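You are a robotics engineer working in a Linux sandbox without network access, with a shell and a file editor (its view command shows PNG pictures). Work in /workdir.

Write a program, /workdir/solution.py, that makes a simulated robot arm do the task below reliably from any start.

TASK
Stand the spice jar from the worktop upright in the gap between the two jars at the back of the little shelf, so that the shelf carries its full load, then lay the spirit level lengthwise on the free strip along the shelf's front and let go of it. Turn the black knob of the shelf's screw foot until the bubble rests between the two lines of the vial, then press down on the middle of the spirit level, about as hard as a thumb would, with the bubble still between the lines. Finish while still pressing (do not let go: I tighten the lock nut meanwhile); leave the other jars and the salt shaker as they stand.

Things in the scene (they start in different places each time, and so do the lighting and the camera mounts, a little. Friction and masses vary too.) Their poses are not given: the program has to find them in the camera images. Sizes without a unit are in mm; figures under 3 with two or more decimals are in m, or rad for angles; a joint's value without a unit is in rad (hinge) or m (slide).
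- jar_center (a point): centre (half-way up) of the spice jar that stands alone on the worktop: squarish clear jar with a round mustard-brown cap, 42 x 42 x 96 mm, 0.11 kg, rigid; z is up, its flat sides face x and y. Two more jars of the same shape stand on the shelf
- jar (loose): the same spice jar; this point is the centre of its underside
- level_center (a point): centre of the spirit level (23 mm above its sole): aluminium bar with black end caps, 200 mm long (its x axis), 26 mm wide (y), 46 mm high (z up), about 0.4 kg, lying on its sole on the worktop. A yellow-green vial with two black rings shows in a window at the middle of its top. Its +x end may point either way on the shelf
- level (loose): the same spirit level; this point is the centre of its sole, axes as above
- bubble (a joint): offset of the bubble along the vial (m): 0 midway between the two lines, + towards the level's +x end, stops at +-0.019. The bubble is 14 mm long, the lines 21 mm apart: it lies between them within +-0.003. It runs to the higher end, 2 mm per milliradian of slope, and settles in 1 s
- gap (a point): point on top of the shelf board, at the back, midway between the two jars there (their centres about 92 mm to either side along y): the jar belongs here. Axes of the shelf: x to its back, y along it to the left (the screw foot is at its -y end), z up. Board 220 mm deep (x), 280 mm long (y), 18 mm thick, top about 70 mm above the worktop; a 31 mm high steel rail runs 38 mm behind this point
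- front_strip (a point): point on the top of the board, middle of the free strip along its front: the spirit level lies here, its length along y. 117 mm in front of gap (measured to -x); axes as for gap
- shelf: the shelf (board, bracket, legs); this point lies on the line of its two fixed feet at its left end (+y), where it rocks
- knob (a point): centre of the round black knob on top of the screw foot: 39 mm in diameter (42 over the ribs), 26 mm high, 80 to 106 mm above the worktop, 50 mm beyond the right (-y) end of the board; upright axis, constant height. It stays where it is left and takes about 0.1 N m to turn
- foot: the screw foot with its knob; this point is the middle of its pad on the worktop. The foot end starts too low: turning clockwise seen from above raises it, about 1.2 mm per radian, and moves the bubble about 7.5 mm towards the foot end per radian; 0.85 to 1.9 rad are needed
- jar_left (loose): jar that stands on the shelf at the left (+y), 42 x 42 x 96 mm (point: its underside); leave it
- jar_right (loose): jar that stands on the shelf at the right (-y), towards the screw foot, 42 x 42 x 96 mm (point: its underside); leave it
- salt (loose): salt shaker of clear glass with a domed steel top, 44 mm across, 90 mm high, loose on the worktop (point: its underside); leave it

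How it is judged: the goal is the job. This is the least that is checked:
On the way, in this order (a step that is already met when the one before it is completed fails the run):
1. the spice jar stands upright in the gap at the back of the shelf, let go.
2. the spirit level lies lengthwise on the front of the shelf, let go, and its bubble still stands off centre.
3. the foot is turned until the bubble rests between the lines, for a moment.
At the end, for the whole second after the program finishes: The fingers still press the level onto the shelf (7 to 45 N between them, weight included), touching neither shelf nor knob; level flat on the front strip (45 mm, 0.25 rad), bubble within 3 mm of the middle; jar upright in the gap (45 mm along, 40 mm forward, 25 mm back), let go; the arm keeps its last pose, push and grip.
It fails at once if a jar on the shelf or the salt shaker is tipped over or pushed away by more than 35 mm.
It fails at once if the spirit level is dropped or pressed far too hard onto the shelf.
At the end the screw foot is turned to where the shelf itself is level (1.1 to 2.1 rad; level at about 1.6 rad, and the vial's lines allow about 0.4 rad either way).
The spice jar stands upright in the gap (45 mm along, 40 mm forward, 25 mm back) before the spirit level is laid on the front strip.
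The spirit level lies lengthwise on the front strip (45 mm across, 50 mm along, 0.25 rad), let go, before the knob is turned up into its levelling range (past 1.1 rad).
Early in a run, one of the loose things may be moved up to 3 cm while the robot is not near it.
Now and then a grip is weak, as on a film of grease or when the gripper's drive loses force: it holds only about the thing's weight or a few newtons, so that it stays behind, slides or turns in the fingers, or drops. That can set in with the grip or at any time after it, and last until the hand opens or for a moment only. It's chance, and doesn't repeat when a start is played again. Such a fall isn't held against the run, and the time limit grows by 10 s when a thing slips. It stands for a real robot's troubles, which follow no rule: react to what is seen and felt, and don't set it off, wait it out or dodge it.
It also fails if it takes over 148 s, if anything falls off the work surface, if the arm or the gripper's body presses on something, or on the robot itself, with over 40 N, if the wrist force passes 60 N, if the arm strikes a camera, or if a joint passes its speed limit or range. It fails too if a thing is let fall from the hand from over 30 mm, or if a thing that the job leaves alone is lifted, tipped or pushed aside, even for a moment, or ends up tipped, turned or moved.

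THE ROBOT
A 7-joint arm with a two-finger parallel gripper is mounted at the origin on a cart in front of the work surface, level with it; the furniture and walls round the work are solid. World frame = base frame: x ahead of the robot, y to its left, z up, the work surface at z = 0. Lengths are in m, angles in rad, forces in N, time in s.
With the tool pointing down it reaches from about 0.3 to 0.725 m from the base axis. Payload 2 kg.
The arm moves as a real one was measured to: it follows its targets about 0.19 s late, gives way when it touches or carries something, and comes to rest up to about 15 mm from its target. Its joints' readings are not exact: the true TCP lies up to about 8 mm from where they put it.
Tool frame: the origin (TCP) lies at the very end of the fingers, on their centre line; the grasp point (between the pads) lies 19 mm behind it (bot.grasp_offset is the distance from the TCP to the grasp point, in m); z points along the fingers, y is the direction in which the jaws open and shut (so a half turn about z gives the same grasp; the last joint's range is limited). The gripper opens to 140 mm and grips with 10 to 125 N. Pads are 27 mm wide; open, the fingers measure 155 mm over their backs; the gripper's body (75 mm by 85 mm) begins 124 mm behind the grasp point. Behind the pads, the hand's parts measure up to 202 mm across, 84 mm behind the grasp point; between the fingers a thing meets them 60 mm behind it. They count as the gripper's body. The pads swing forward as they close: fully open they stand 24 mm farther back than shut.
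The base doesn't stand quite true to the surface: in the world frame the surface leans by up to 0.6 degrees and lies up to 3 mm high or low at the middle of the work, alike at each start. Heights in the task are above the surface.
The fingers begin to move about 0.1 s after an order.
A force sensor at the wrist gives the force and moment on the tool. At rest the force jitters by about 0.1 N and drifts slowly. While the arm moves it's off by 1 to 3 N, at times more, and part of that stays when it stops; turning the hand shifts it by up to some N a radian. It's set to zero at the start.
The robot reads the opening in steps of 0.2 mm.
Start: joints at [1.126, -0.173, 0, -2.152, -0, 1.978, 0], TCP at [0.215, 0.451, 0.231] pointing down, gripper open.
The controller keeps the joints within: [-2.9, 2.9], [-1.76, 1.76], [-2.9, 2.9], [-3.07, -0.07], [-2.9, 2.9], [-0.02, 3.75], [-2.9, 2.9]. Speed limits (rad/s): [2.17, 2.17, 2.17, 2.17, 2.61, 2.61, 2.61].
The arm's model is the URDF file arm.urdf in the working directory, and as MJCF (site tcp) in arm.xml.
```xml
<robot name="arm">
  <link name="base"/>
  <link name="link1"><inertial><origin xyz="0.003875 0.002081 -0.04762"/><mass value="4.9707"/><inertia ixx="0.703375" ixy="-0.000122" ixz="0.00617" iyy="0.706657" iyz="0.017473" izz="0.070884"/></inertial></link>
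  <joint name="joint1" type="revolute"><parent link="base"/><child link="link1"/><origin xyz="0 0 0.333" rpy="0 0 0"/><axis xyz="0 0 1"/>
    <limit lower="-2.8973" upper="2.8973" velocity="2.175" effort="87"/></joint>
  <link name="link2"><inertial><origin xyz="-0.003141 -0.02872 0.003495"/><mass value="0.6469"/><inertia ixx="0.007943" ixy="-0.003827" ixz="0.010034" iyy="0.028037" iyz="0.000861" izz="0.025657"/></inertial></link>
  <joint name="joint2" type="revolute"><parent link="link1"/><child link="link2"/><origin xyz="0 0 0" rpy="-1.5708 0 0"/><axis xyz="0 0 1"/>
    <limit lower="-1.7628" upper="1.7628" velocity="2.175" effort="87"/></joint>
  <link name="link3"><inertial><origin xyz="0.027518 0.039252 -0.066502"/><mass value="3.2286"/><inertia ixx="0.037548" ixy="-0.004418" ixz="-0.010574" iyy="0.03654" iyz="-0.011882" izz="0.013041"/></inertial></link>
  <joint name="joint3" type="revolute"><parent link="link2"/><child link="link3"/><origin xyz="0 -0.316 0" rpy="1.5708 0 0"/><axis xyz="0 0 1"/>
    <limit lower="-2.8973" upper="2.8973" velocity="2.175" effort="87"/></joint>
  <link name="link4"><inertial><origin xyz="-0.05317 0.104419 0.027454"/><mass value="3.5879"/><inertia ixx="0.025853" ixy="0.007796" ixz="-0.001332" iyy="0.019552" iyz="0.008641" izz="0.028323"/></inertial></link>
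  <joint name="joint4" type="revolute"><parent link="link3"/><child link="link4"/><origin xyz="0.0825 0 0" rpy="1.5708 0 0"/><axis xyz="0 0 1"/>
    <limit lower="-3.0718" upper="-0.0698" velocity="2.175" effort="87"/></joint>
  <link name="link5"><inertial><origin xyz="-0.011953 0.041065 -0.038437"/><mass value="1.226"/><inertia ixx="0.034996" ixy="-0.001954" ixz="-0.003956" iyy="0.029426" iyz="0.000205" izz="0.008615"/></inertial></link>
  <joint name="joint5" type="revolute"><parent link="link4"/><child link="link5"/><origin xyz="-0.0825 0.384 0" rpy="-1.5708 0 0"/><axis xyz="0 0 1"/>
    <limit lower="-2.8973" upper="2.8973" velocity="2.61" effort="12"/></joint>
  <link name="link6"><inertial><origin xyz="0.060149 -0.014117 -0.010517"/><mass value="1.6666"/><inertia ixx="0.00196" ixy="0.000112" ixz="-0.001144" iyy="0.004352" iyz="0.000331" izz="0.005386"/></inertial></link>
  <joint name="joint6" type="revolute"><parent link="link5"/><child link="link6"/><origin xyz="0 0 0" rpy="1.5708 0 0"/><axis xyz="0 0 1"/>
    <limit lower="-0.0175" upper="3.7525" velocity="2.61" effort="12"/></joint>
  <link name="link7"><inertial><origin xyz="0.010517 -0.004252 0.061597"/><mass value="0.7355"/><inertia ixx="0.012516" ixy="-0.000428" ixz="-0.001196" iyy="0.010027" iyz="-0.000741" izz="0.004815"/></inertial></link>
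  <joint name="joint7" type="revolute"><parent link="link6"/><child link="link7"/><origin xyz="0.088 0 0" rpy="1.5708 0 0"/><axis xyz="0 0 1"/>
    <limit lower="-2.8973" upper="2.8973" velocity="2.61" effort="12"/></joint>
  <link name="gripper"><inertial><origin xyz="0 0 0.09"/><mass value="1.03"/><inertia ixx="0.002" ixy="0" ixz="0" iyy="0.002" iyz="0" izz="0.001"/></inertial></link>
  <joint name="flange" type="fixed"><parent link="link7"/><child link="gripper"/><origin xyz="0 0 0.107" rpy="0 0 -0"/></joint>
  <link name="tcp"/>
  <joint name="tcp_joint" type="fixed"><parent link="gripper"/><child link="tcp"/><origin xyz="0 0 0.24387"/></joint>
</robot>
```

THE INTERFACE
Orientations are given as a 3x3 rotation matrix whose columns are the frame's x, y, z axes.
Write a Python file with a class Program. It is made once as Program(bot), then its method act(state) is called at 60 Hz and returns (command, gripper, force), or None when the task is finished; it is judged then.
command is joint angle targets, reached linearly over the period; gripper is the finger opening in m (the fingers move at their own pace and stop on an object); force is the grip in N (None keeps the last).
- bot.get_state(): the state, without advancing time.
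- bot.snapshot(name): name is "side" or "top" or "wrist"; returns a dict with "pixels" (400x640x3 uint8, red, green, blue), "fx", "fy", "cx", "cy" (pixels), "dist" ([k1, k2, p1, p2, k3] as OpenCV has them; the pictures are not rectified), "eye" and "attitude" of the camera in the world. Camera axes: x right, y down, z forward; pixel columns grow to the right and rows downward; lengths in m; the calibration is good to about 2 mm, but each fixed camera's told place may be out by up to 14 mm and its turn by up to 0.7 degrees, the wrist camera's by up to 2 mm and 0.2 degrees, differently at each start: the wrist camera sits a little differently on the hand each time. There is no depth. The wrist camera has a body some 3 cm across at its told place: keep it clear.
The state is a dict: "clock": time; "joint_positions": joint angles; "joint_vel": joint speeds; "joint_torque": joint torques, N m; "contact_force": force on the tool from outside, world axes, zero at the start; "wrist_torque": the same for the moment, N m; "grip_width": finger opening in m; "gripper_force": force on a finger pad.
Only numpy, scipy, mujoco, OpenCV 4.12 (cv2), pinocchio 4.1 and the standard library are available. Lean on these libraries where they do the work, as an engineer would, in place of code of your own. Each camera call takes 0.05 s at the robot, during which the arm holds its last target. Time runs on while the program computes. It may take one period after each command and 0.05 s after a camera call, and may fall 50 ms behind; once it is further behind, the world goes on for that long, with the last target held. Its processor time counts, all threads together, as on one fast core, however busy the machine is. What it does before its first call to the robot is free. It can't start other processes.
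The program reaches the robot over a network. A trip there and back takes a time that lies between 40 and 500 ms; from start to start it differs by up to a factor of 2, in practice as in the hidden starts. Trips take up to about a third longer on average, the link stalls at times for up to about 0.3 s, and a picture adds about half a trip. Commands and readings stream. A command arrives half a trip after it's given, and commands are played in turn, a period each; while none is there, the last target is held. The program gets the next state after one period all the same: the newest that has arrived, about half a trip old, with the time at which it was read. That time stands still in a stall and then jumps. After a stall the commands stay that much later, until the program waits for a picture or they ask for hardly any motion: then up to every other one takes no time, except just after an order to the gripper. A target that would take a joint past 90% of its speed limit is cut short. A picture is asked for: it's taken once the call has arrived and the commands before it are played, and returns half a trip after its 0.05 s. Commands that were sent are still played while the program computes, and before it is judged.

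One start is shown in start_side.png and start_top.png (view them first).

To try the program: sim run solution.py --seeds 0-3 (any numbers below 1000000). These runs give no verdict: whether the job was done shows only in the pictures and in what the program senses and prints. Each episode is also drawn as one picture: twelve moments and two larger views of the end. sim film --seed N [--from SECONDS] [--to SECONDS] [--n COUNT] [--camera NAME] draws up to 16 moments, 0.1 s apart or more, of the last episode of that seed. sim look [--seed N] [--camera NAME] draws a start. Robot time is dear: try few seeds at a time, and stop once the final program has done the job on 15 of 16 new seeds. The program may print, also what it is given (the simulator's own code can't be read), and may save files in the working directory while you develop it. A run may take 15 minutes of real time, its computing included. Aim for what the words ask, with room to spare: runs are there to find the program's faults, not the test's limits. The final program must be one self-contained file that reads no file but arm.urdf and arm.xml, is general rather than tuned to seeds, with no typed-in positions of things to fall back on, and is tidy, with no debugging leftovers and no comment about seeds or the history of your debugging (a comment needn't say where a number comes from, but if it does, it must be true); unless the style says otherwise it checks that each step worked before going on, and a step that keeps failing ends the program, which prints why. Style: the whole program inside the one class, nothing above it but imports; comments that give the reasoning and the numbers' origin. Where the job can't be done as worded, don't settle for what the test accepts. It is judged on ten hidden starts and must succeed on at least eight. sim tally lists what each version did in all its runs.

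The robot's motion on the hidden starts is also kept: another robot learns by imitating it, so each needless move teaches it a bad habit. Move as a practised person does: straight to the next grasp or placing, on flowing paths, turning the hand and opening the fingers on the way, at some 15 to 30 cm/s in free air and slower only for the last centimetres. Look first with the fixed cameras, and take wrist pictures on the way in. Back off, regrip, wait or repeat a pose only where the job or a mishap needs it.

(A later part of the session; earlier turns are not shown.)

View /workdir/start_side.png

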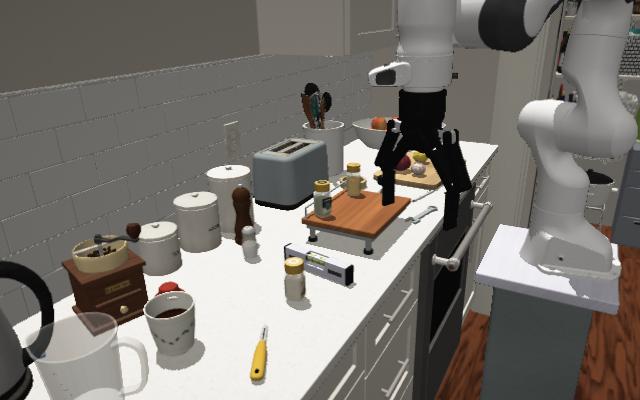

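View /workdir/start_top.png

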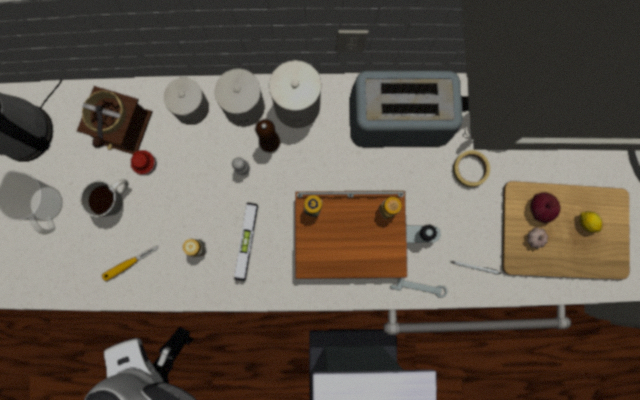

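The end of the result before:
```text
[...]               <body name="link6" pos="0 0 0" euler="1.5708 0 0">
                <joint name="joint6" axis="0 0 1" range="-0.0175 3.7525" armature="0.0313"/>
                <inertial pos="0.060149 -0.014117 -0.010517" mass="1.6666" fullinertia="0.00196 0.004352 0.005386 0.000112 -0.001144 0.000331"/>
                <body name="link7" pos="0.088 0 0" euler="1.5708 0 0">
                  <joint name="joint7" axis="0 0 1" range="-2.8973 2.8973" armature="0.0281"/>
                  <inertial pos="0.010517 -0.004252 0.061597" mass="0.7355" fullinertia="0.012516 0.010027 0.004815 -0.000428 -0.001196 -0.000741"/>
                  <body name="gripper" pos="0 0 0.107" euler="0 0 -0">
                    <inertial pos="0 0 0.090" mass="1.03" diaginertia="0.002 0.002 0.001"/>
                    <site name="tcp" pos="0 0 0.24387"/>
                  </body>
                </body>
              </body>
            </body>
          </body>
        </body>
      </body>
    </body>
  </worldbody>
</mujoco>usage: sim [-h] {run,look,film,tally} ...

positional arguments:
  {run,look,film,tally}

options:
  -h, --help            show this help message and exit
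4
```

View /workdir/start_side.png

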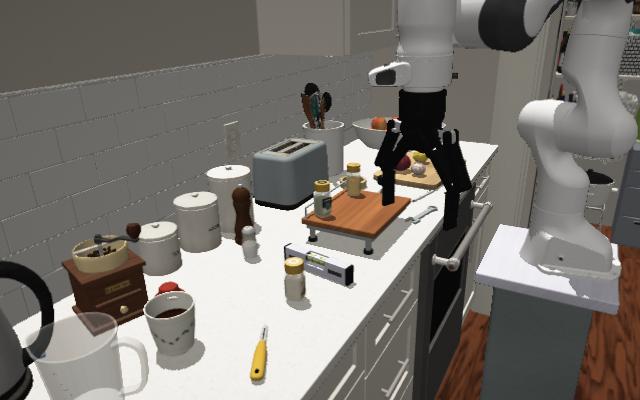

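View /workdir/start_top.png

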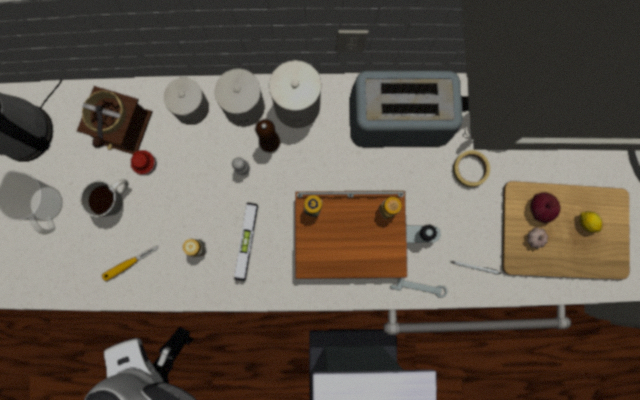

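```bash
cd /workdir; for c in run look film tally; do sim $c -h; done; ls pics; python3 -c "import cv2,mujoco,scipy,pinocchio;print(cv2.__version__,mujoco.__version__,scipy.__version__)"; python3 -c "import matplotlib, PIL"; sim look --seed 1; sim look --seed 1 --camera wrist; ls pics
```

```text
usage: sim run [-h] [--seeds SEEDS] [--film] program

positional arguments:
  program

options:
  -h, --help     show this help message and exit
  --seeds SEEDS
  --film
usage: sim look [-h] [--seed SEED] [--camera CAMERA]

options:
  -h, --help       show this help message and exit
  --seed SEED
  --camera CAMERA
usage: sim film [-h] [--seed SEED] [--from START] [--to STOP] [--n N]
                [--camera CAMERA]

options:
  -h, --help       show this help message and exit
  --seed SEED
  --from START
  --to STOP
  --n N
  --camera CAMERA
usage: sim tally [-h] [program]

positional arguments:
  program

options:
  -h, --help  show this help message and exit
4.12.0 3.10.0 1.16.1
picture: /workdir/pics/look_1.png
picture: /workdir/pics/look_2.png
look_1.png
look_2.png
Traceback (most recent call last):
  File "<string>", line 1, in <module>
    import matplotlib, PIL
ModuleNotFoundError: No module named 'matplotlib'
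```

View /workdir/pics/look_1.png

View /workdir/pics/look_2.png

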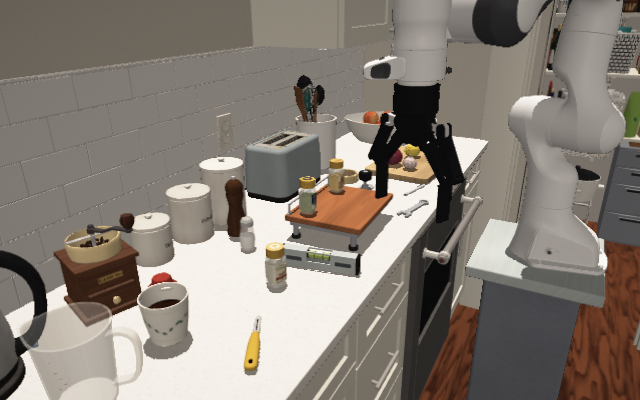

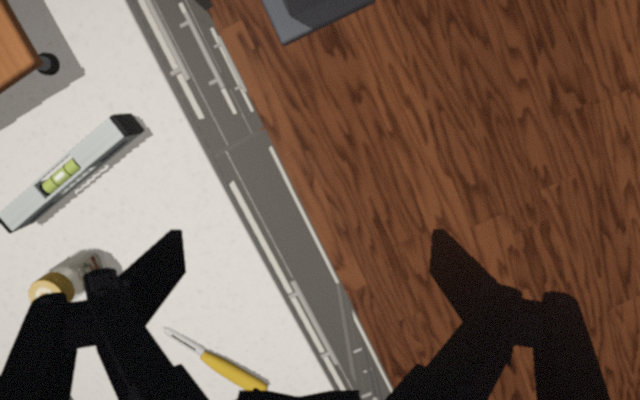

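```bash
cd /workdir; mkdir -p dev; cat > dev/probe0.py <<'E'
import numpy as np, pickle, os, time
class Program:
    def __init__(s, bot):
        s.bot=bot
        print([a for a in dir(bot) if not a.startswith('_')], bot.grasp_offset)
    def act(s, st):
        d={'state':st}
        print(st)
        for n in ('top','side','wrist'):
            d[n]=s.bot.snapshot(n)
            print(n,{k:v for k,v in d[n].items() if k!='pixels'}, s.bot.get_state()['clock'])
        i=0
        while os.path.exists(f'dev/start{i}.pkl'): i+=1
        pickle.dump(d,open(f'dev/start{i}.pkl','wb'))
        return None
E
time sim run dev/probe0.py --seeds 0-1; ls dev pics
```

```text
seed 0: ran (2.79 s)
  peaks (forces smoothed over 0.04 s; joint_speed as a share of its limit): {'wrist_N': 0.07, 'joint_speed': 0.0}
  printed:
    ['IKError', 'get_state', 'grasp_offset', 'snapshot'] 0.0188
    {'clock': 0.0, 'joint_positions': array([ 1.12599450e+00, -1.74261966e-01, -4.47572979e-04, -2.15080461e+00,
           -5.31419911e-06,  1.97852746e+00,  6.90663563e-06]), 'joint_vel': array([-0.00260731, -0.00102884, -0.00213382, -0.00013257,  0.00132294,
            0.00499486,  0.00050601]), 'joint_torque': array([ 8.48075980e-02, -2.53665652e+01, -7.79670351e-02,  2.36692792e+01,
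            6.58389526e-01,  2.50022399e+00, -1.44202665e-02]), 'contact_force': array([0., 0., 0.]), 'wrist_torque': array([-0.00137955, -0.00089234, -0.00207506]), 'gripper_force': 0.0, 'grip_width': 0.140104}
    top {'fx': 538.1315757742525, 'fy': 538.1315757742525, 'cx': 316.63017696555266, 'cy': 200.69635473968103, 'dist': array([-0.13437555,  0.        ,  0.        ,  0.        ,  0.        ]), 'eye': array([0.43631714, 0.1754954 , 1.39197454]), 'attitude': array([[-0.00303097, -0.99300893,  0.11800031],
           [-0.99999173,  0.00332978,  0.0023352 ],
           [-0.00271179, -0.11799226, -0.99301081]])} 0.35
    side {'fx': 480.3199508348306, 'fy': 480.3199508348306, 'cx': 318.1925486031522, 'cy': 205.54866041422514, 'dist': array([0.01369183, 0.        , 0.        , 0.        , 0.        ]), 'eye': array([-0.04085954,  1.22637373,  0.57388481]), 'attitude': array([[-0.8728371 , -0.17137979,  0.45692927],
           [-0.48775766,  0.33656865, -0.80548992],
           [-0.01574337, -0.92593224, -0.37736141]])} 0.8417
    wrist {'fx': 377.7914724337834, 'fy': 377.7914724337834, 'cx': 314.04989518200944, 'cy': 196.61306804301077, 'dist': array([-0.073632,  0.      ,  0.      ,  0.      ,  0.      ]), 'eye': array([0.17919079, 0.38073172, 0.45653945]), 'attitude': array([[-0.90267787,  0.41721581,  0.10537378],
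           [ 0.43031459,  0.87599865,  0.21784333],
           [-0.00141961,  0.24198623, -0.97027864]])} 1.3417
seed 1: ran (3.18 s)
  peaks (forces smoothed over 0.04 s; joint_speed as a share of its limit): {'wrist_N': 0.07, 'joint_speed': 0.0}
  printed:
    ['IKError', 'get_state', 'grasp_offset', 'snapshot'] 0.0188
    {'clock': 0.0, 'joint_positions': array([ 1.12599887e+00, -1.74257956e-01, -4.53674782e-04, -2.15080896e+00,
           -4.07821875e-06,  1.97853903e+00, -1.74154752e-06]), 'joint_vel': array([-2.22413405e-03, -5.57084063e-05,  2.86544526e-03,  2.13427742e-03,
            1.65185567e-03,  3.00587971e-03,  1.25671726e-03]), 'joint_torque': array([ 8.53275458e-02, -2.53626963e+01, -7.61071110e-02,  2.36738847e+01,
            6.61835898e-01,  2.50170993e+00, -1.44808432e-02]), 'contact_force': array([0., 0., 0.]), 'wrist_torque': array([ 0.00204769, -0.00468503,  0.00138611]), 'gripper_force': 0.0, 'grip_width': 0.140104}
    top {'fx': 538.1315757742525, 'fy': 538.1315757742525, 'cx': 316.63017696555266, 'cy': 200.69635473968103, 'dist': array([-0.13437555,  0.        ,  0.        ,  0.        ,  0.        ]), 'eye': array([0.42623293, 0.16786749, 1.38107729]), 'attitude': array([[-0.01894454, -0.99536917,  0.09424077],
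           [-0.99981075,  0.01927714,  0.00262014],
           [-0.0044247 , -0.09417329, -0.99554599]])} 0.4333
    side {'fx': 480.3199508348306, 'fy': 480.3199508348306, 'cx': 318.1925486031522, 'cy': 205.54866041422514, 'dist': array([0.01369183, 0.        , 0.        , 0.        , 0.        ]), 'eye': array([-0.02312925,  1.23043839,  0.59812019]), 'attitude': array([[-0.88264763, -0.17752885,  0.43522026],
           [-0.46995403,  0.35052762, -0.81010715],
           [-0.00873933, -0.91957267, -0.39282277]])} 1.0583
    wrist {'fx': 377.7914724337834, 'fy': 377.7914724337834, 'cx': 314.04989518200944, 'cy': 196.61306804301077, 'dist': array([-0.073632,  0.      ,  0.      ,  0.      ,  0.      ]), 'eye': array([0.17918945, 0.38073258, 0.45654029]), 'attitude': array([[-0.90267782,  0.41721589,  0.10537384],
           [ 0.43031469,  0.87599851,  0.21784371],
           [-0.00141946,  0.2419866 , -0.97027855]])} 1.675
2 run
dev:
probe0.py
start0.pkl
start1.pkl

pics:
look_1.png
look_2.png

real	0m5.261s
user	0m0.017s
sys	0m0.014s
```

```bash
cd /workdir; sim run dev/probe0.py --seeds 2-11 | grep -E "^seed"; cat > dev/mont.py <<'E'
import pickle,cv2,numpy as np,glob
D=[pickle.load(open(f'dev/start{i}.pkl','rb')) for i in range(len(glob.glob('dev/start*.pkl')))]
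def m(name,crop,s,cols):
    ims=[cv2.resize(d[name]['pixels'][crop][...,::-1],None,fx=s,fy=s,interpolation=cv2.INTER_CUBIC) for d in D]
    cv2.imwrite(f'dev/m_{name}.png',np.vstack([np.hstack(ims[i:i+cols]) for i in range(0,len(ims),cols)]))
m('top',np.s_[120:330,140:500],1.7,3)
m('side',np.s_[130:350,180:460],2,3)
m('wrist',np.s_[:,:400],1,4)
for d in D: print(d['top']['eye'],d['side']['eye'],d['wrist']['eye'])
E
python3 dev/mont.py
```

View /workdir/dev/m_top.png

View /workdir/dev/m_side.png

View /workdir/dev/m_wrist.png

```text
seed 2: ran (2.67 s)
seed 3: ran (3.72 s)
seed 4: ran (3.59 s)
seed 5: ran (2.68 s)
seed 6: ran (3.32 s)
seed 7: ran (2.99 s)
seed 8: ran (2.87 s)
seed 9: ran (3.28 s)
seed 10: ran (3.06 s)
seed 11: ran (3.02 s)
[0.42623293 0.16786749 1.38107729] [-0.02312925  1.23043839  0.59812019] [0.17918945 0.38073258 0.45654029]
[0.43631714 0.1754954  1.39197454] [-0.04085954  1.22637373  0.57388481] [0.17919079 0.38073172 0.45653945]
[0.4194006  0.15636825 1.4188182 ] [-0.01582614  1.23032786  0.59464443] [0.17918589 0.38073481 0.4565423 ]
[0.433741   0.15646676 1.4120923 ] [-0.0414825   1.23145096  0.59266275] [0.17918937 0.38073314 0.45653976]
[0.406917   0.16354761 1.4064605 ] [-0.01654458  1.21949836  0.58841673] [0.17918674 0.38073442 0.45654171]
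[0.43008501 0.16493991 1.37417886] [-0.03448415  1.22895135  0.59886441] [0.17919011 0.38073188 0.45654017]
[0.41113907 0.14679497 1.41302837] [-0.04138935  1.22870054  0.604413  ] [0.1791896  0.38073272 0.45653994]
[0.40561275 0.16618516 1.40617576] [-0.01465429  1.22995828  0.59658776] [0.17918591 0.38073546 0.45654179]
[0.42554537 0.17256986 1.37988617] [-0.04101531  1.21181779  0.57296539] [0.17918953 0.38073296 0.45653986]
[0.40957582 0.16321343 1.4088031 ] [-0.02358436  1.20918922  0.57813251] [0.1791868  0.38073176 0.45654392]
[0.42011496 0.15502701 1.41300374] [-0.0269201   1.25349041  0.57918543] [0.17918964 0.38073182 0.4565406 ]
[0.40354767 0.16200323 1.38219014] [-0.03279825  1.22286655  0.58765882] [0.17918598 0.38073464 0.45654237]
```

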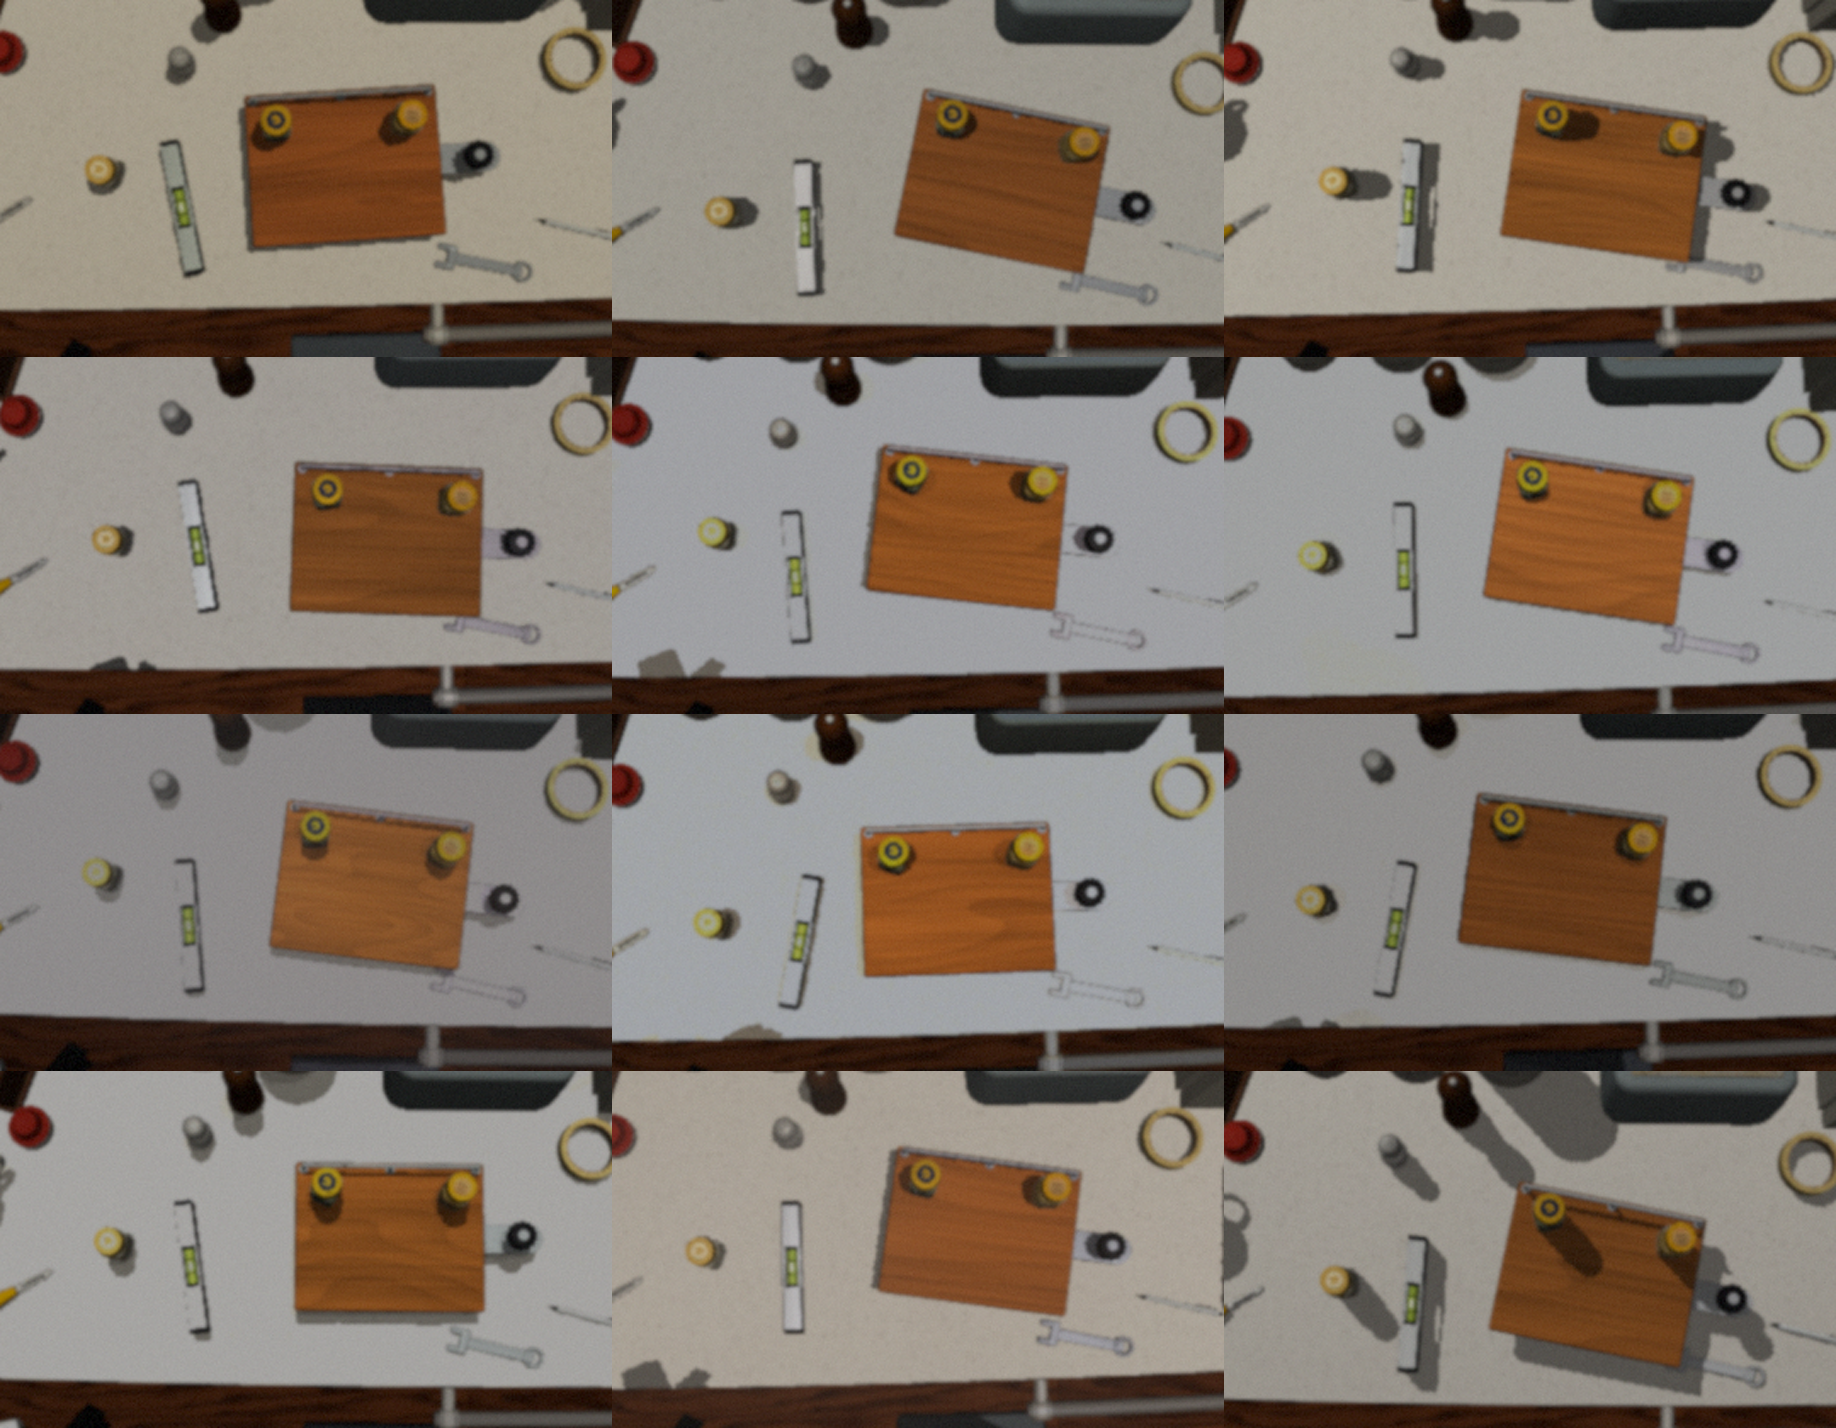

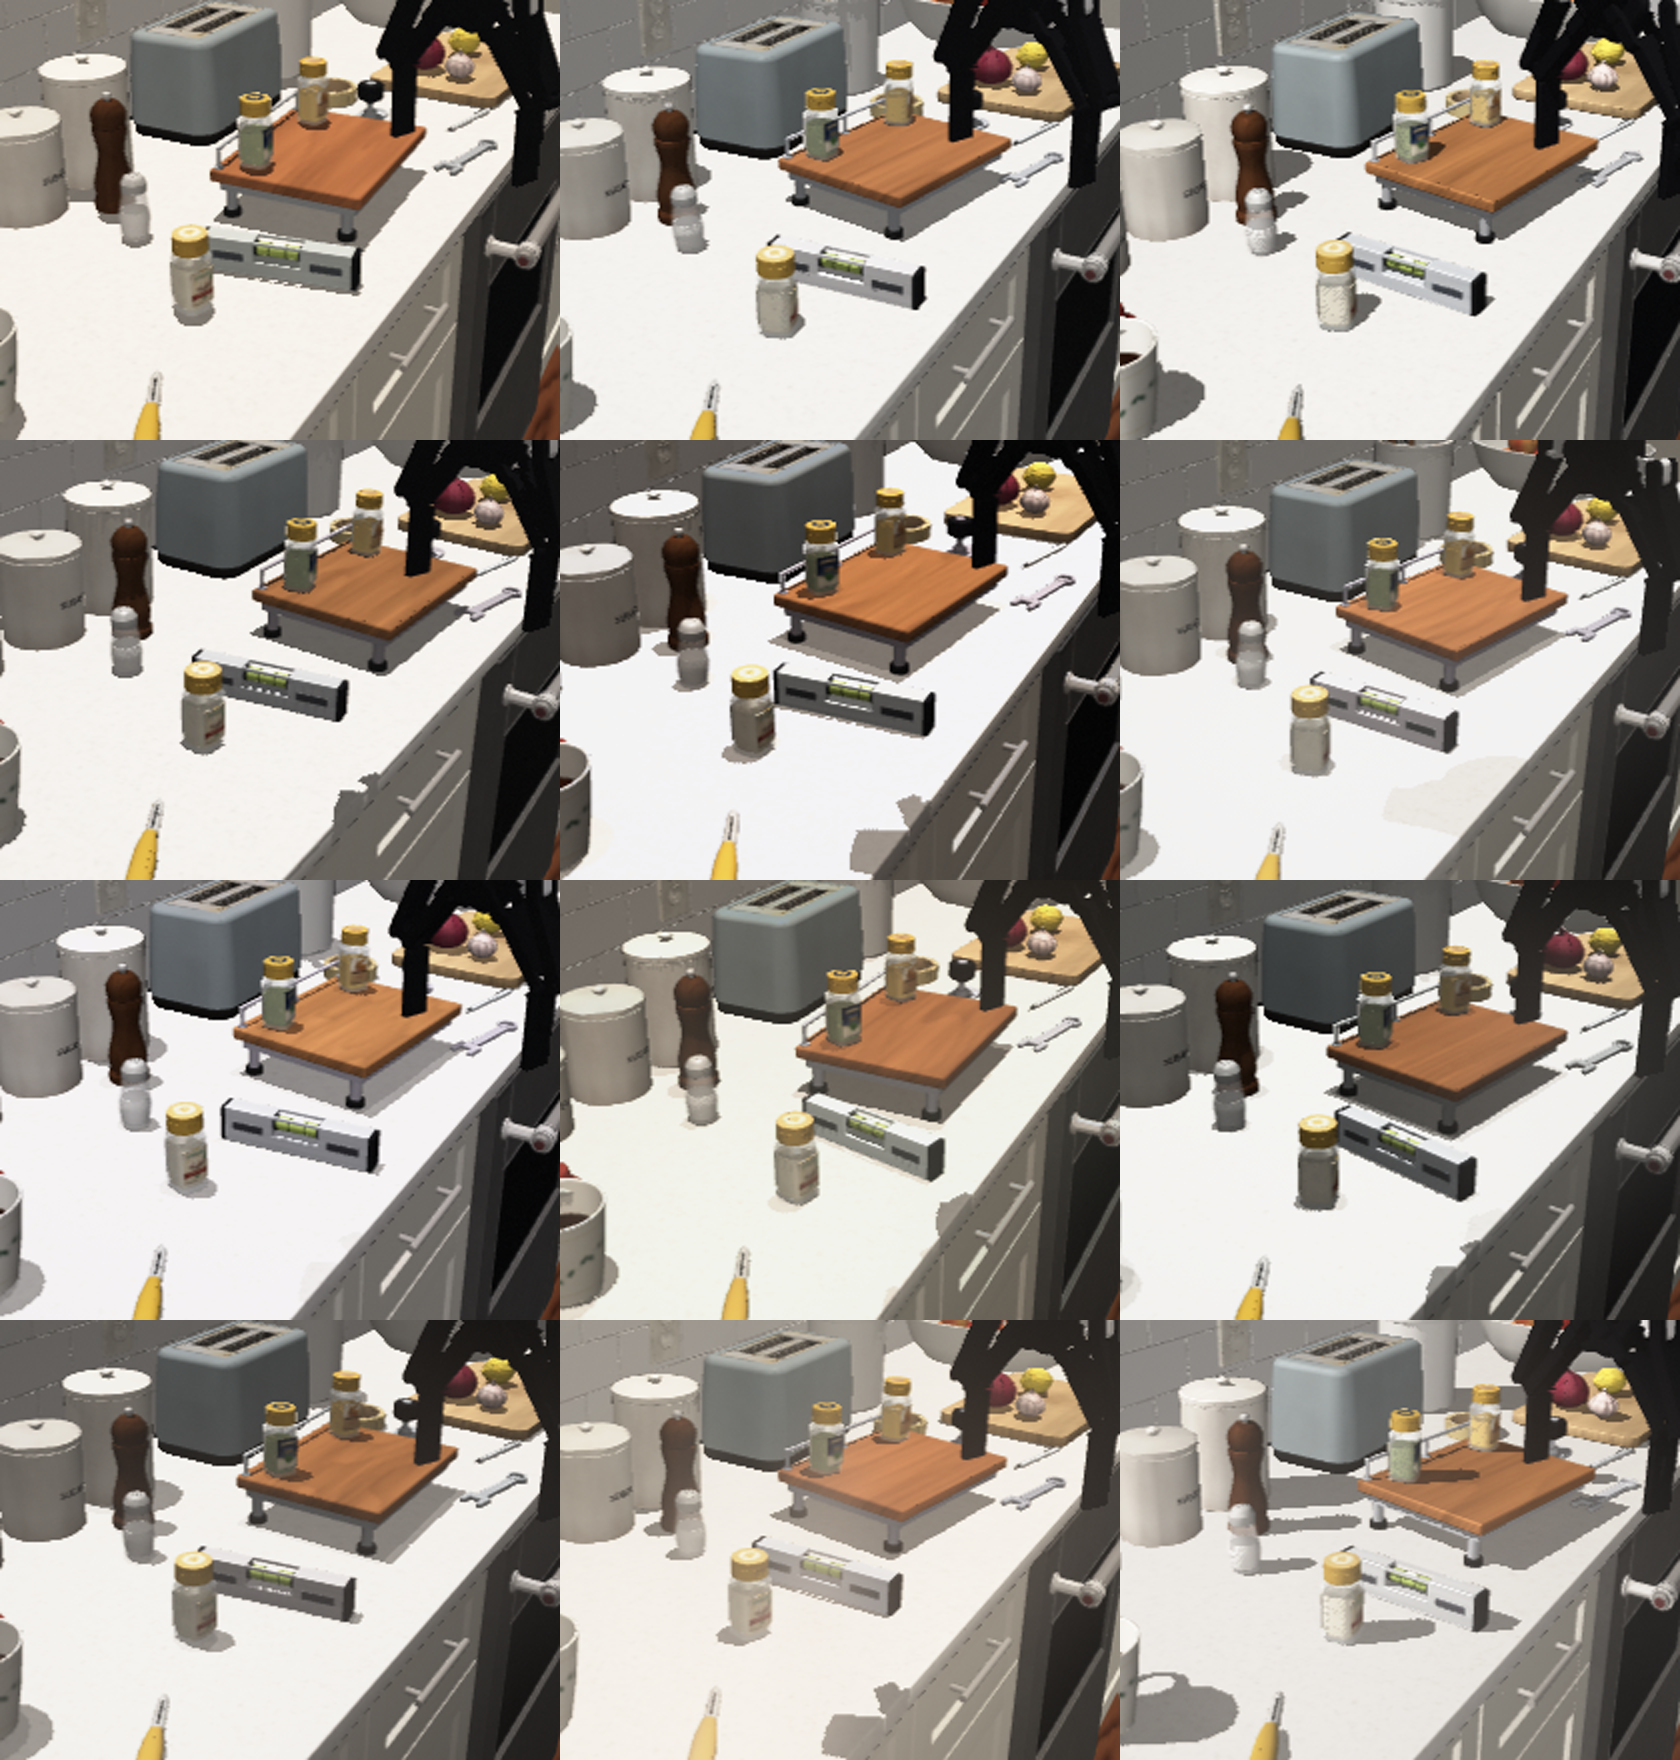

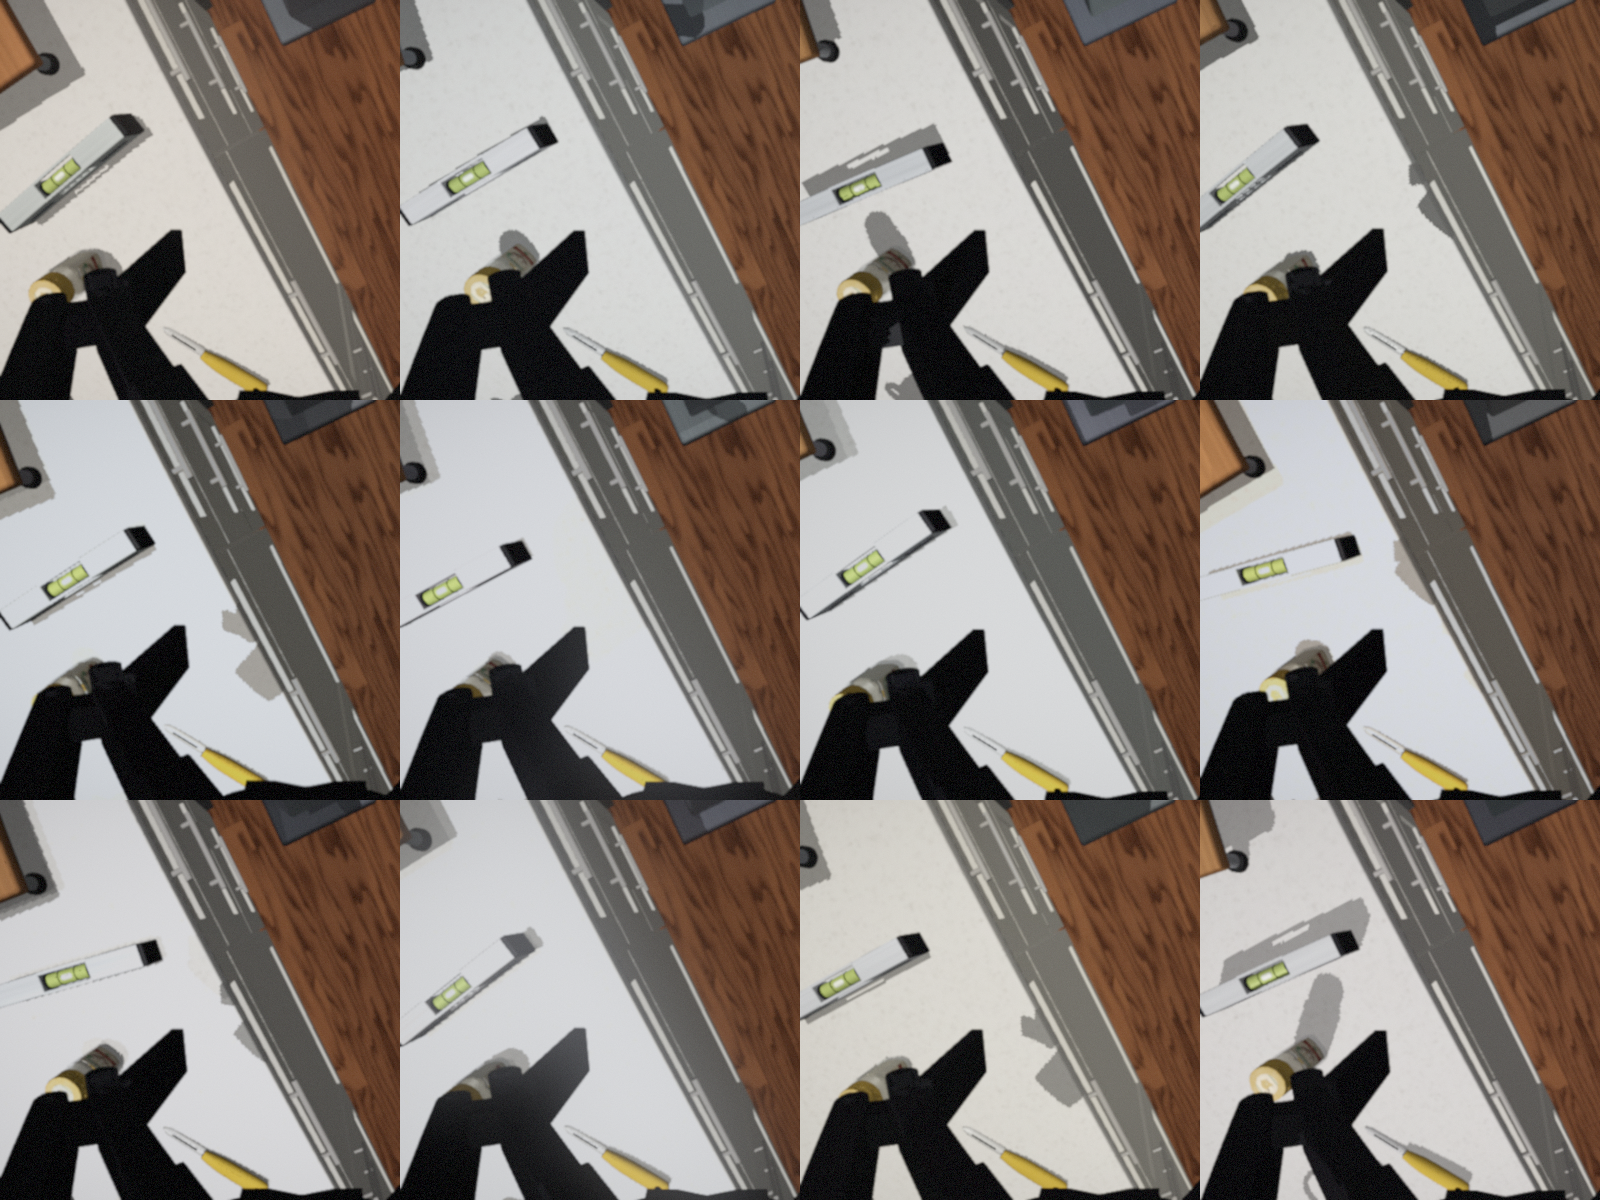

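```bash
cd /workdir; cat > dev/common.py <<'E'
import pickle,cv2,numpy as np,glob
def starts(): return [pickle.load(open(f'dev/start{i}.pkl','rb')) for i in range(len(glob.glob('dev/start*.pkl')))]
def K(s): return np.array([[s['fx'],0,s['cx']],[0,s['fy'],s['cy']],[0,0,1]])
def proj(s,P):
    P=(np.asarray(P,float).reshape(-1,3)-s['eye'])@s['attitude']
    return cv2.projectPoints(P,np.zeros(3),np.zeros(3),K(s),s['dist'])[0].reshape(-1,2)
def ray(s,uv):
    n=cv2.undistortPoints(np.asarray(uv,float).reshape(-1,1,2),K(s),s['dist']).reshape(-1,2)
    return np.c_[n,np.ones(len(n))]@s['attitude'].T
def back(s,uv,z):
    d=ray(s,uv); return s['eye']+d*((z-s['eye'][2])/d[:,2:])
def mont(ims,cols,name):
    ims=list(ims)
    while len(ims)%cols: ims.append(np.zeros_like(ims[0]))
    cv2.imwrite(name,np.vstack([np.hstack(ims[i:i+cols]) for i in range(0,len(ims),cols)]))
E
cat > dev/a1.py <<'E'
from common import *
import mujoco
np.set_printoptions(precision=4,suppress=True)
D=starts()
m=mujoco.MjModel.from_xml_path('arm.xml');d=mujoco.MjData(m)
d.qpos[:]=D[0]['state']['joint_positions'];mujoco.mj_kinematics(m,d)
R=d.site_xmat[0].reshape(3,3);p=d.site_xpos[0];print(p,R)
w=D[0]['wrist'];print(R.T@(w['eye']-p),R.T@w['attitude'])
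ims=[]
for k in (0,4,6,10):
    s=D[k]['top']; hsv=cv2.cvtColor(s['pixels'],cv2.COLOR_RGB2HSV)
    ims+= [s['pixels'][60:320,:,::-1], cv2.applyColorMap(np.clip(hsv[60:320,:,0].astype(int)*5,0,255).astype(np.uint8),cv2.COLORMAP_JET)*(hsv[60:320,:,1:2]>70),cv2.cvtColor(hsv[60:320,:,1],cv2.COLOR_GRAY2BGR)]
mont(ims,3,'dev/o.png')
s=D[0]['top']
for n,uv,z in [('jar',(198,220),.096),('vial',(246,241),.04),('knob',(421,211),.106),('bl',(285,177),.07),('br',(395,171),.07),('fr',(402,257),.07),('fl',(288,266),.07),('jl',(302,191),.166),('jr',(382,188),.166),('salt',(246,156),.09),('toast',(400,130),.15)]:
    print(n,back(s,uv,z)[0])
E
PYTHONPATH=dev python3 dev/a1.py
```

View /workdir/dev/o.png

```text
Traceback (most recent call last):
  File "/workdir/dev/a1.py", line 1, in <module>
    from common import *
  File "/workdir/dev/common.py", line 1, in <module>
    import pickle,cv2,numpy as np,glob
ModuleNotFoundError: No module named 'cv2'
```

```text
The path /workdir/dev/o.png does not exist. Please provide a valid path.
```

```bash
cd /workdir; echo $PYTHONPATH; python3 dev/a1.py
```

View /workdir/dev/o.png

```text
[0.2156 0.4517 0.2321] [[ 0.4307  0.9025  0.0008]
 [ 0.9025 -0.4307  0.0018]
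 [ 0.002  -0.0001 -1.    ]]
[-0.0793 -0.0023 -0.2246] [[-0.0004  0.9708  0.2401]
 [-1.     -0.0007  0.0014]
 [ 0.0015 -0.2401  0.9708]]
jar [0.5067 0.4579 0.096 ]
vial [0.4556 0.3495 0.04  ]
knob [ 0.5174 -0.0773  0.106 ]
bl [0.6104 0.248  0.07  ]
br [ 0.6202 -0.0234  0.07  ]
fr [ 0.4087 -0.0338  0.07  ]
fl [0.3926 0.2438 0.07  ]
jl [0.564  0.2039 0.166 ]
jr [0.5674 0.0217 0.166 ]
salt [0.6612 0.3414 0.09  ]
toast [ 0.705 -0.027  0.15 ]
```

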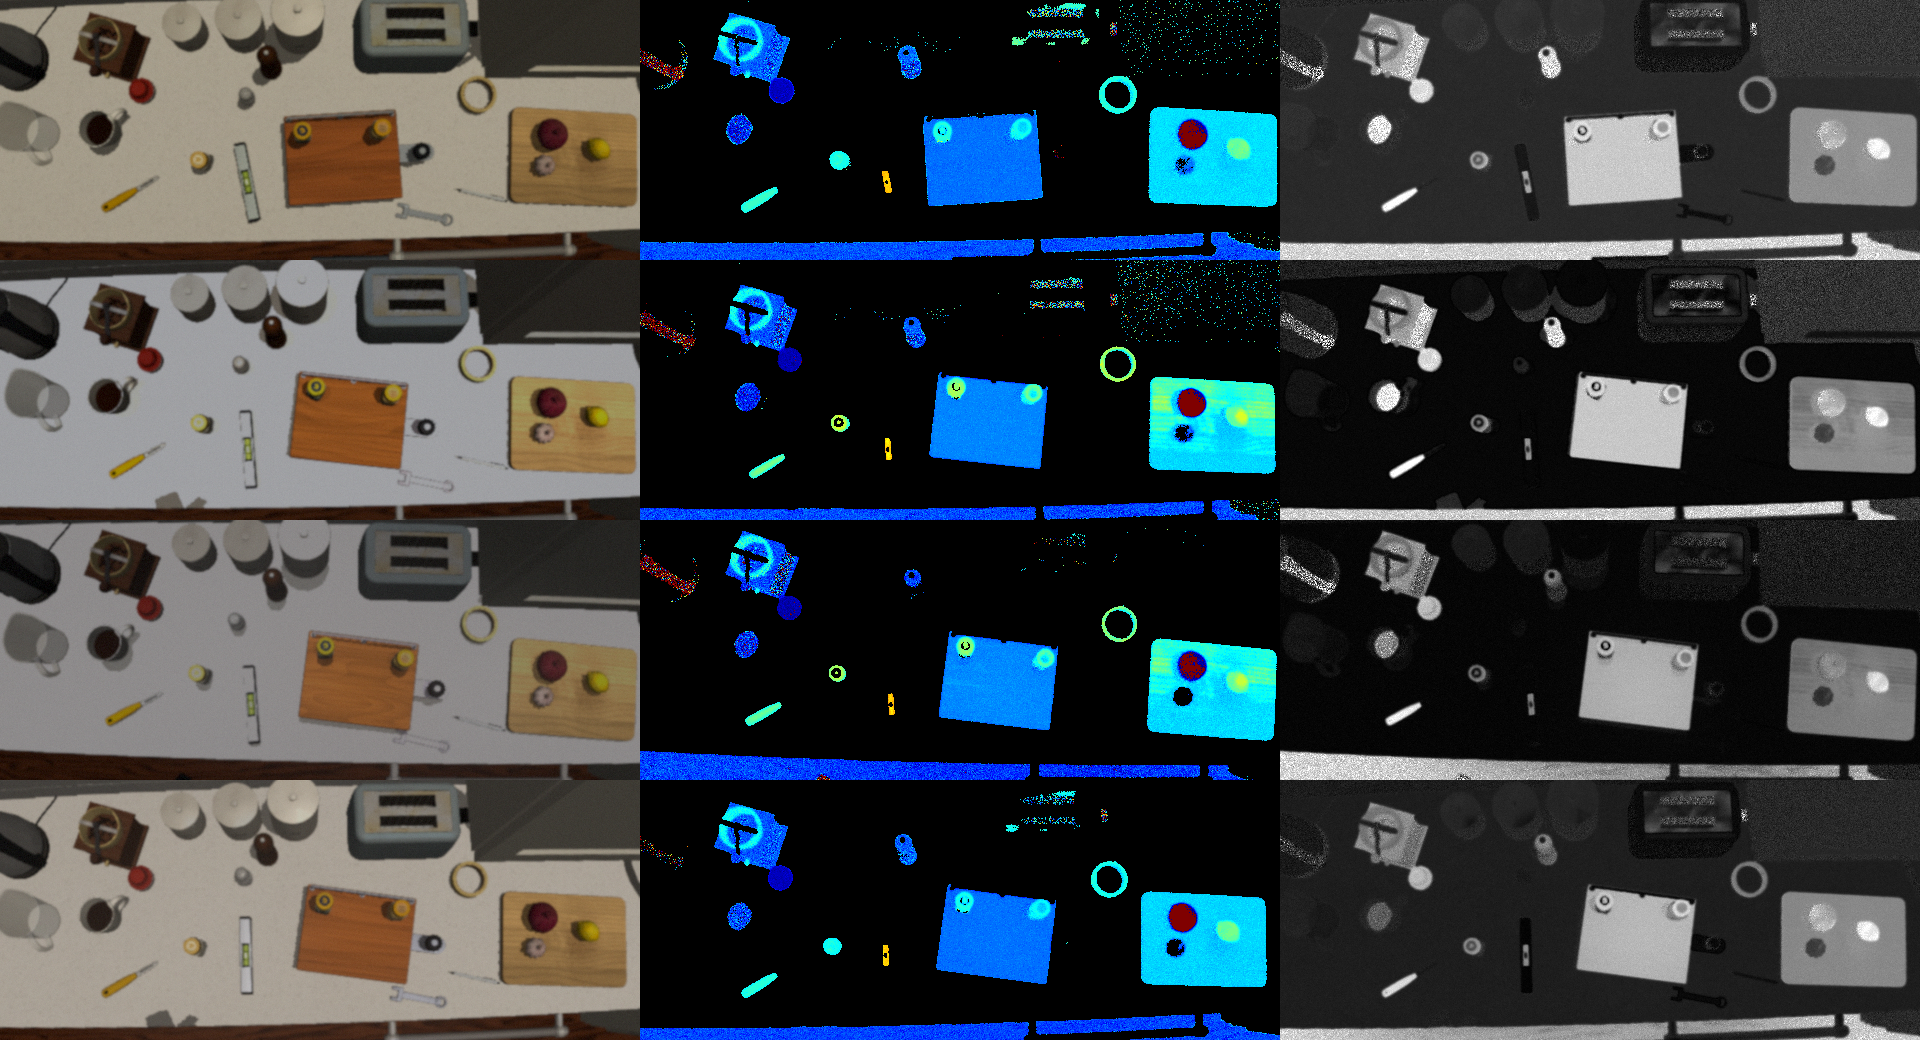

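```bash
cd /workdir; cat > dev/probe1.py <<'E'
import numpy as np, pickle, os, cv2, mujoco
from scipy.spatial.transform import Rotation as Rot
def K(s): return np.array([[s['fx'],0,s['cx']],[0,s['fy'],s['cy']],[0,0,1]])
def back(s,uv,z):
    n=cv2.undistortPoints(np.asarray(uv,float).reshape(-1,1,2),K(s),s['dist']).reshape(-1,2)
    d=np.c_[n,np.ones(len(n))]@s['attitude'].T
    return s['eye']+d*((z-s['eye'][2])/d[:,2:])
def balanced(s):
    im=cv2.GaussianBlur(s['pixels'],(3,3),0); f=im[::4,::4].reshape(-1,3).astype(float)
    g=f[(np.ptp(f,axis=1)<.3*f.max(1))]; g=g[g.sum(1)>np.percentile(g.sum(1),60)]
    w=np.median(g,0); return cv2.cvtColor(cv2.transform(im,np.diag(200/w)),cv2.COLOR_RGB2HSV)
def blobs(s,mask,z,amin):
    out=[]
    for c in cv2.findContours(mask,cv2.RETR_EXTERNAL,cv2.CHAIN_APPROX_NONE)[0]:
        if cv2.contourArea(c)<amin: continue
        P=back(s,c,z)[:,:2].astype(np.float32)*1000
        (x,y),(a,b),t=cv2.minAreaRect(P); t=np.radians(t)
        if a<b: a,b,t=b,a,t+np.pi/2
        out.append((np.array([x,y])/1000,a/1000,b/1000,t))
    return out
def survey(s):
    h=balanced(s)
    B=min(blobs(s,cv2.inRange(h,(5,110,50),(32,255,255)),.07,1000),key=lambda b:abs(b[1]-.28)+abs(b[2]-.22))
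    J=[b for b in blobs(s,cv2.inRange(h,(17,70,70),(31,255,255)),.096,60) if .03<b[2]<b[1]<.055 and np.linalg.norm(b[0]-B[0])>.2 and np.linalg.norm(b[0])<.76]
    V=[b for b in blobs(s,cv2.morphologyEx(cv2.inRange(h,(31,50,60),(48,255,255)),cv2.MORPH_CLOSE,np.ones((5,5))),.04,30) if .035<b[1]<.07 and b[2]<.025]
    return B,J,V
def down(yaw): c,s=np.cos(yaw),np.sin(yaw); return np.array([[c,s,0],[s,-c,0],[0,0,-1]])
class Program:
    def __init__(s, bot):
        s.bot=bot; s.m=mujoco.MjModel.from_xml_path('arm.xml'); s.d=mujoco.MjData(s.m); s.g=s.run(); s.log=[]; s.pics=[]; s.w=.14
    def fk(s,q):
        s.d.qpos[:]=q; mujoco.mj_kinematics(s.m,s.d); return s.d.site_xpos[0].copy(),s.d.site_xmat[0].reshape(3,3).copy()
    def ik(s,p,R,q):
        J=np.zeros((6,7))
        for i in range(3):
            p0,R0=s.fk(q); mujoco.mj_comPos(s.m,s.d); mujoco.mj_jacSite(s.m,s.d,J[:3],J[3:],0)
            e=np.r_[p-p0,Rot.from_matrix(R@R0.T).as_rotvec()]
            J[:,2]=0
            q=q+J.T@np.linalg.solve(J@J.T+1e-4*np.eye(6),e)
        return q
    def move(s,p,yaw,T,hold=1.):
        p0,y0=s.p,s.yaw; p=np.array(p); n=int(T*60)
        for i in range(1,n+1):
            u=i/n; u=u**3*(10-15*u+6*u*u)
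            s.p=p0+(p-p0)*u; s.yaw=y0+(yaw-y0)*u; s.q=s.ik(s.p,down(s.yaw),s.q); yield
        for i in range(int(hold*60)): yield
        P,R=s.fk(s.st['joint_positions'])
        print(p.round(3),'err mm',((P-p)*1000).round(1),'rot',Rot.from_matrix(R@down(yaw).T).as_rotvec().round(3),'dq',(s.st['joint_positions']-s.q).round(4),'F',s.st['contact_force'].round(1),s.st['wrist_torque'].round(2))
    def pic(s,n='wrist'):
        s.pics.append((n,s.bot.snapshot(n),s.st)); return s.pics[-1][1]
    def run(s):
        s.q=s.st['joint_positions'].copy(); s.p,R=s.fk(s.q); s.yaw=np.arctan2(R[1,0],R[0,0])
        B,J,V=survey(s.pic('top')); print(B,J,V)
        j=J[0][0]; v=V[0][0]; b=B[0]; sy=(B[3]%np.pi)-np.pi/2; ex=np.array([np.cos(sy),np.sin(sy)]); ey=np.array([-ex[1],ex[0]])
        s.w=.08
        yield from s.move([*j,.17],0,2); s.pic()
        yield from s.move([*j,.13],0,1); s.pic()
        yield from s.move([*v,.13],0,1.5); s.pic(); s.w=.045
        yield from s.move([*v,.075],0,1); s.pic()
        yield from s.move([*v,.075],np.pi/2,2); s.pic()
        yield from s.move([*v,.22],sy,2,0)
        yield from s.move([*b,.22],sy,1.5); s.pic(); s.w=.07
        k=b-.19*ey
        yield from s.move([*k,.22],sy+np.pi/2,2); s.pic()
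        yield from s.move([*k,.14],sy+np.pi/2,1); s.pic(); s.pic('top'); s.pic('side')
        yield from s.move([*k,.19],sy,2); s.pic(); s.pic('top')
        i=0
        while os.path.exists(f'dev/p1_{i}.pkl'): i+=1
        pickle.dump((s.log,s.pics),open(f'dev/p1_{i}.pkl','wb'))
    def act(s, st):
        s.st=st
        try: next(s.g)
        except StopIteration: return None
        s.log.append((st,s.q.copy()))
        return s.q,s.w,40
E
cat > dev/a2.py <<'E'
from common import *
from probe1 import *
np.set_printoptions(precision=3,suppress=True)
for d in starts(): print(*survey(d['top']))
E
python3 dev/a2.py | sed 's/np.float64//g;s/array//g' | sed -E 's/([0-9]\.[0-9]{3})[0-9]+/\1/g'
```

```text
(([0.505, 0.11 ]), 0.275, 0.207, (1.616)) [(([0.507, 0.456]), 0.044, 0.038, (1.554))] [(([0.455, 0.349]), 0.055, 0.017, (0.188))]
(([0.528, 0.049]), 0.275, 0.209, (1.363)) [(([0.486, 0.452]), 0.044, 0.038, (1.573))] [(([0.464, 0.338]), 0.053, 0.014, (0.064))]
(([0.517, 0.052]), 0.278, 0.209, (1.391)) [(([0.523, 0.448]), 0.042, 0.040, (1.560))] [(([0.487, 0.346]), 0.054, 0.015, (3.056))]
(([0.499, 0.034]), 0.274, 0.207, (1.522)) [(([0.506, 0.441]), 0.044, 0.039, (1.318))] [(([0.499, 0.316]), 0.055, 0.015, (0.163))]
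(([0.527, 0.084]), 0.275, 0.208, (1.439)) [(([0.528, 0.451]), 0.045, 0.039, (1.547))] [(([0.465, 0.341]), 0.054, 0.017, (0.087))]
(([0.521, 0.069]), 0.273, 0.207, (1.384)) [(([0.51 , 0.459]), 0.044, 0.039, (1.295))] [(([0.488, 0.34 ]), 0.054, 0.017, (3.117))]
(([0.517, 0.047]), 0.276, 0.209, (1.470)) [(([0.525, 0.448]), 0.040, 0.039, (1.620))] [(([0.455, 0.319]), 0.054, 0.016, (0.110))]
(([0.509, 0.087]), 0.277, 0.209, (1.570)) [(([0.485, 0.445]), 0.047, 0.040, (1.136))] [(([0.458, 0.323]), 0.055, 0.017, (2.941))]
(([0.525, 0.088]), 0.275, 0.208, (1.434)) [(([0.499, 0.444]), 0.043, 0.040, (1.562))] [(([0.46 , 0.334]), 0.056, 0.017, (2.974))]
(([0.544, 0.054]), 0.275, 0.211, (1.573)) [(([0.535, 0.463]), 0.045, 0.040, (1.264))] [(([0.505, 0.35 ]), 0.055, 0.017, (0.132))]
(([0.533, 0.05 ]), 0.274, 0.207, (1.406)) [(([0.515, 0.458]), 0.040, 0.039, (1.560))] [(([0.492, 0.333]), 0.051, 0.012, (3.123))]
(([0.484, 0.062]), 0.275, 0.209, (1.380)) [(([0.471, 0.434]), 0.041, 0.040, (1.587))] [(([0.443, 0.332]), 0.052, 0.015, (3.089))]
```

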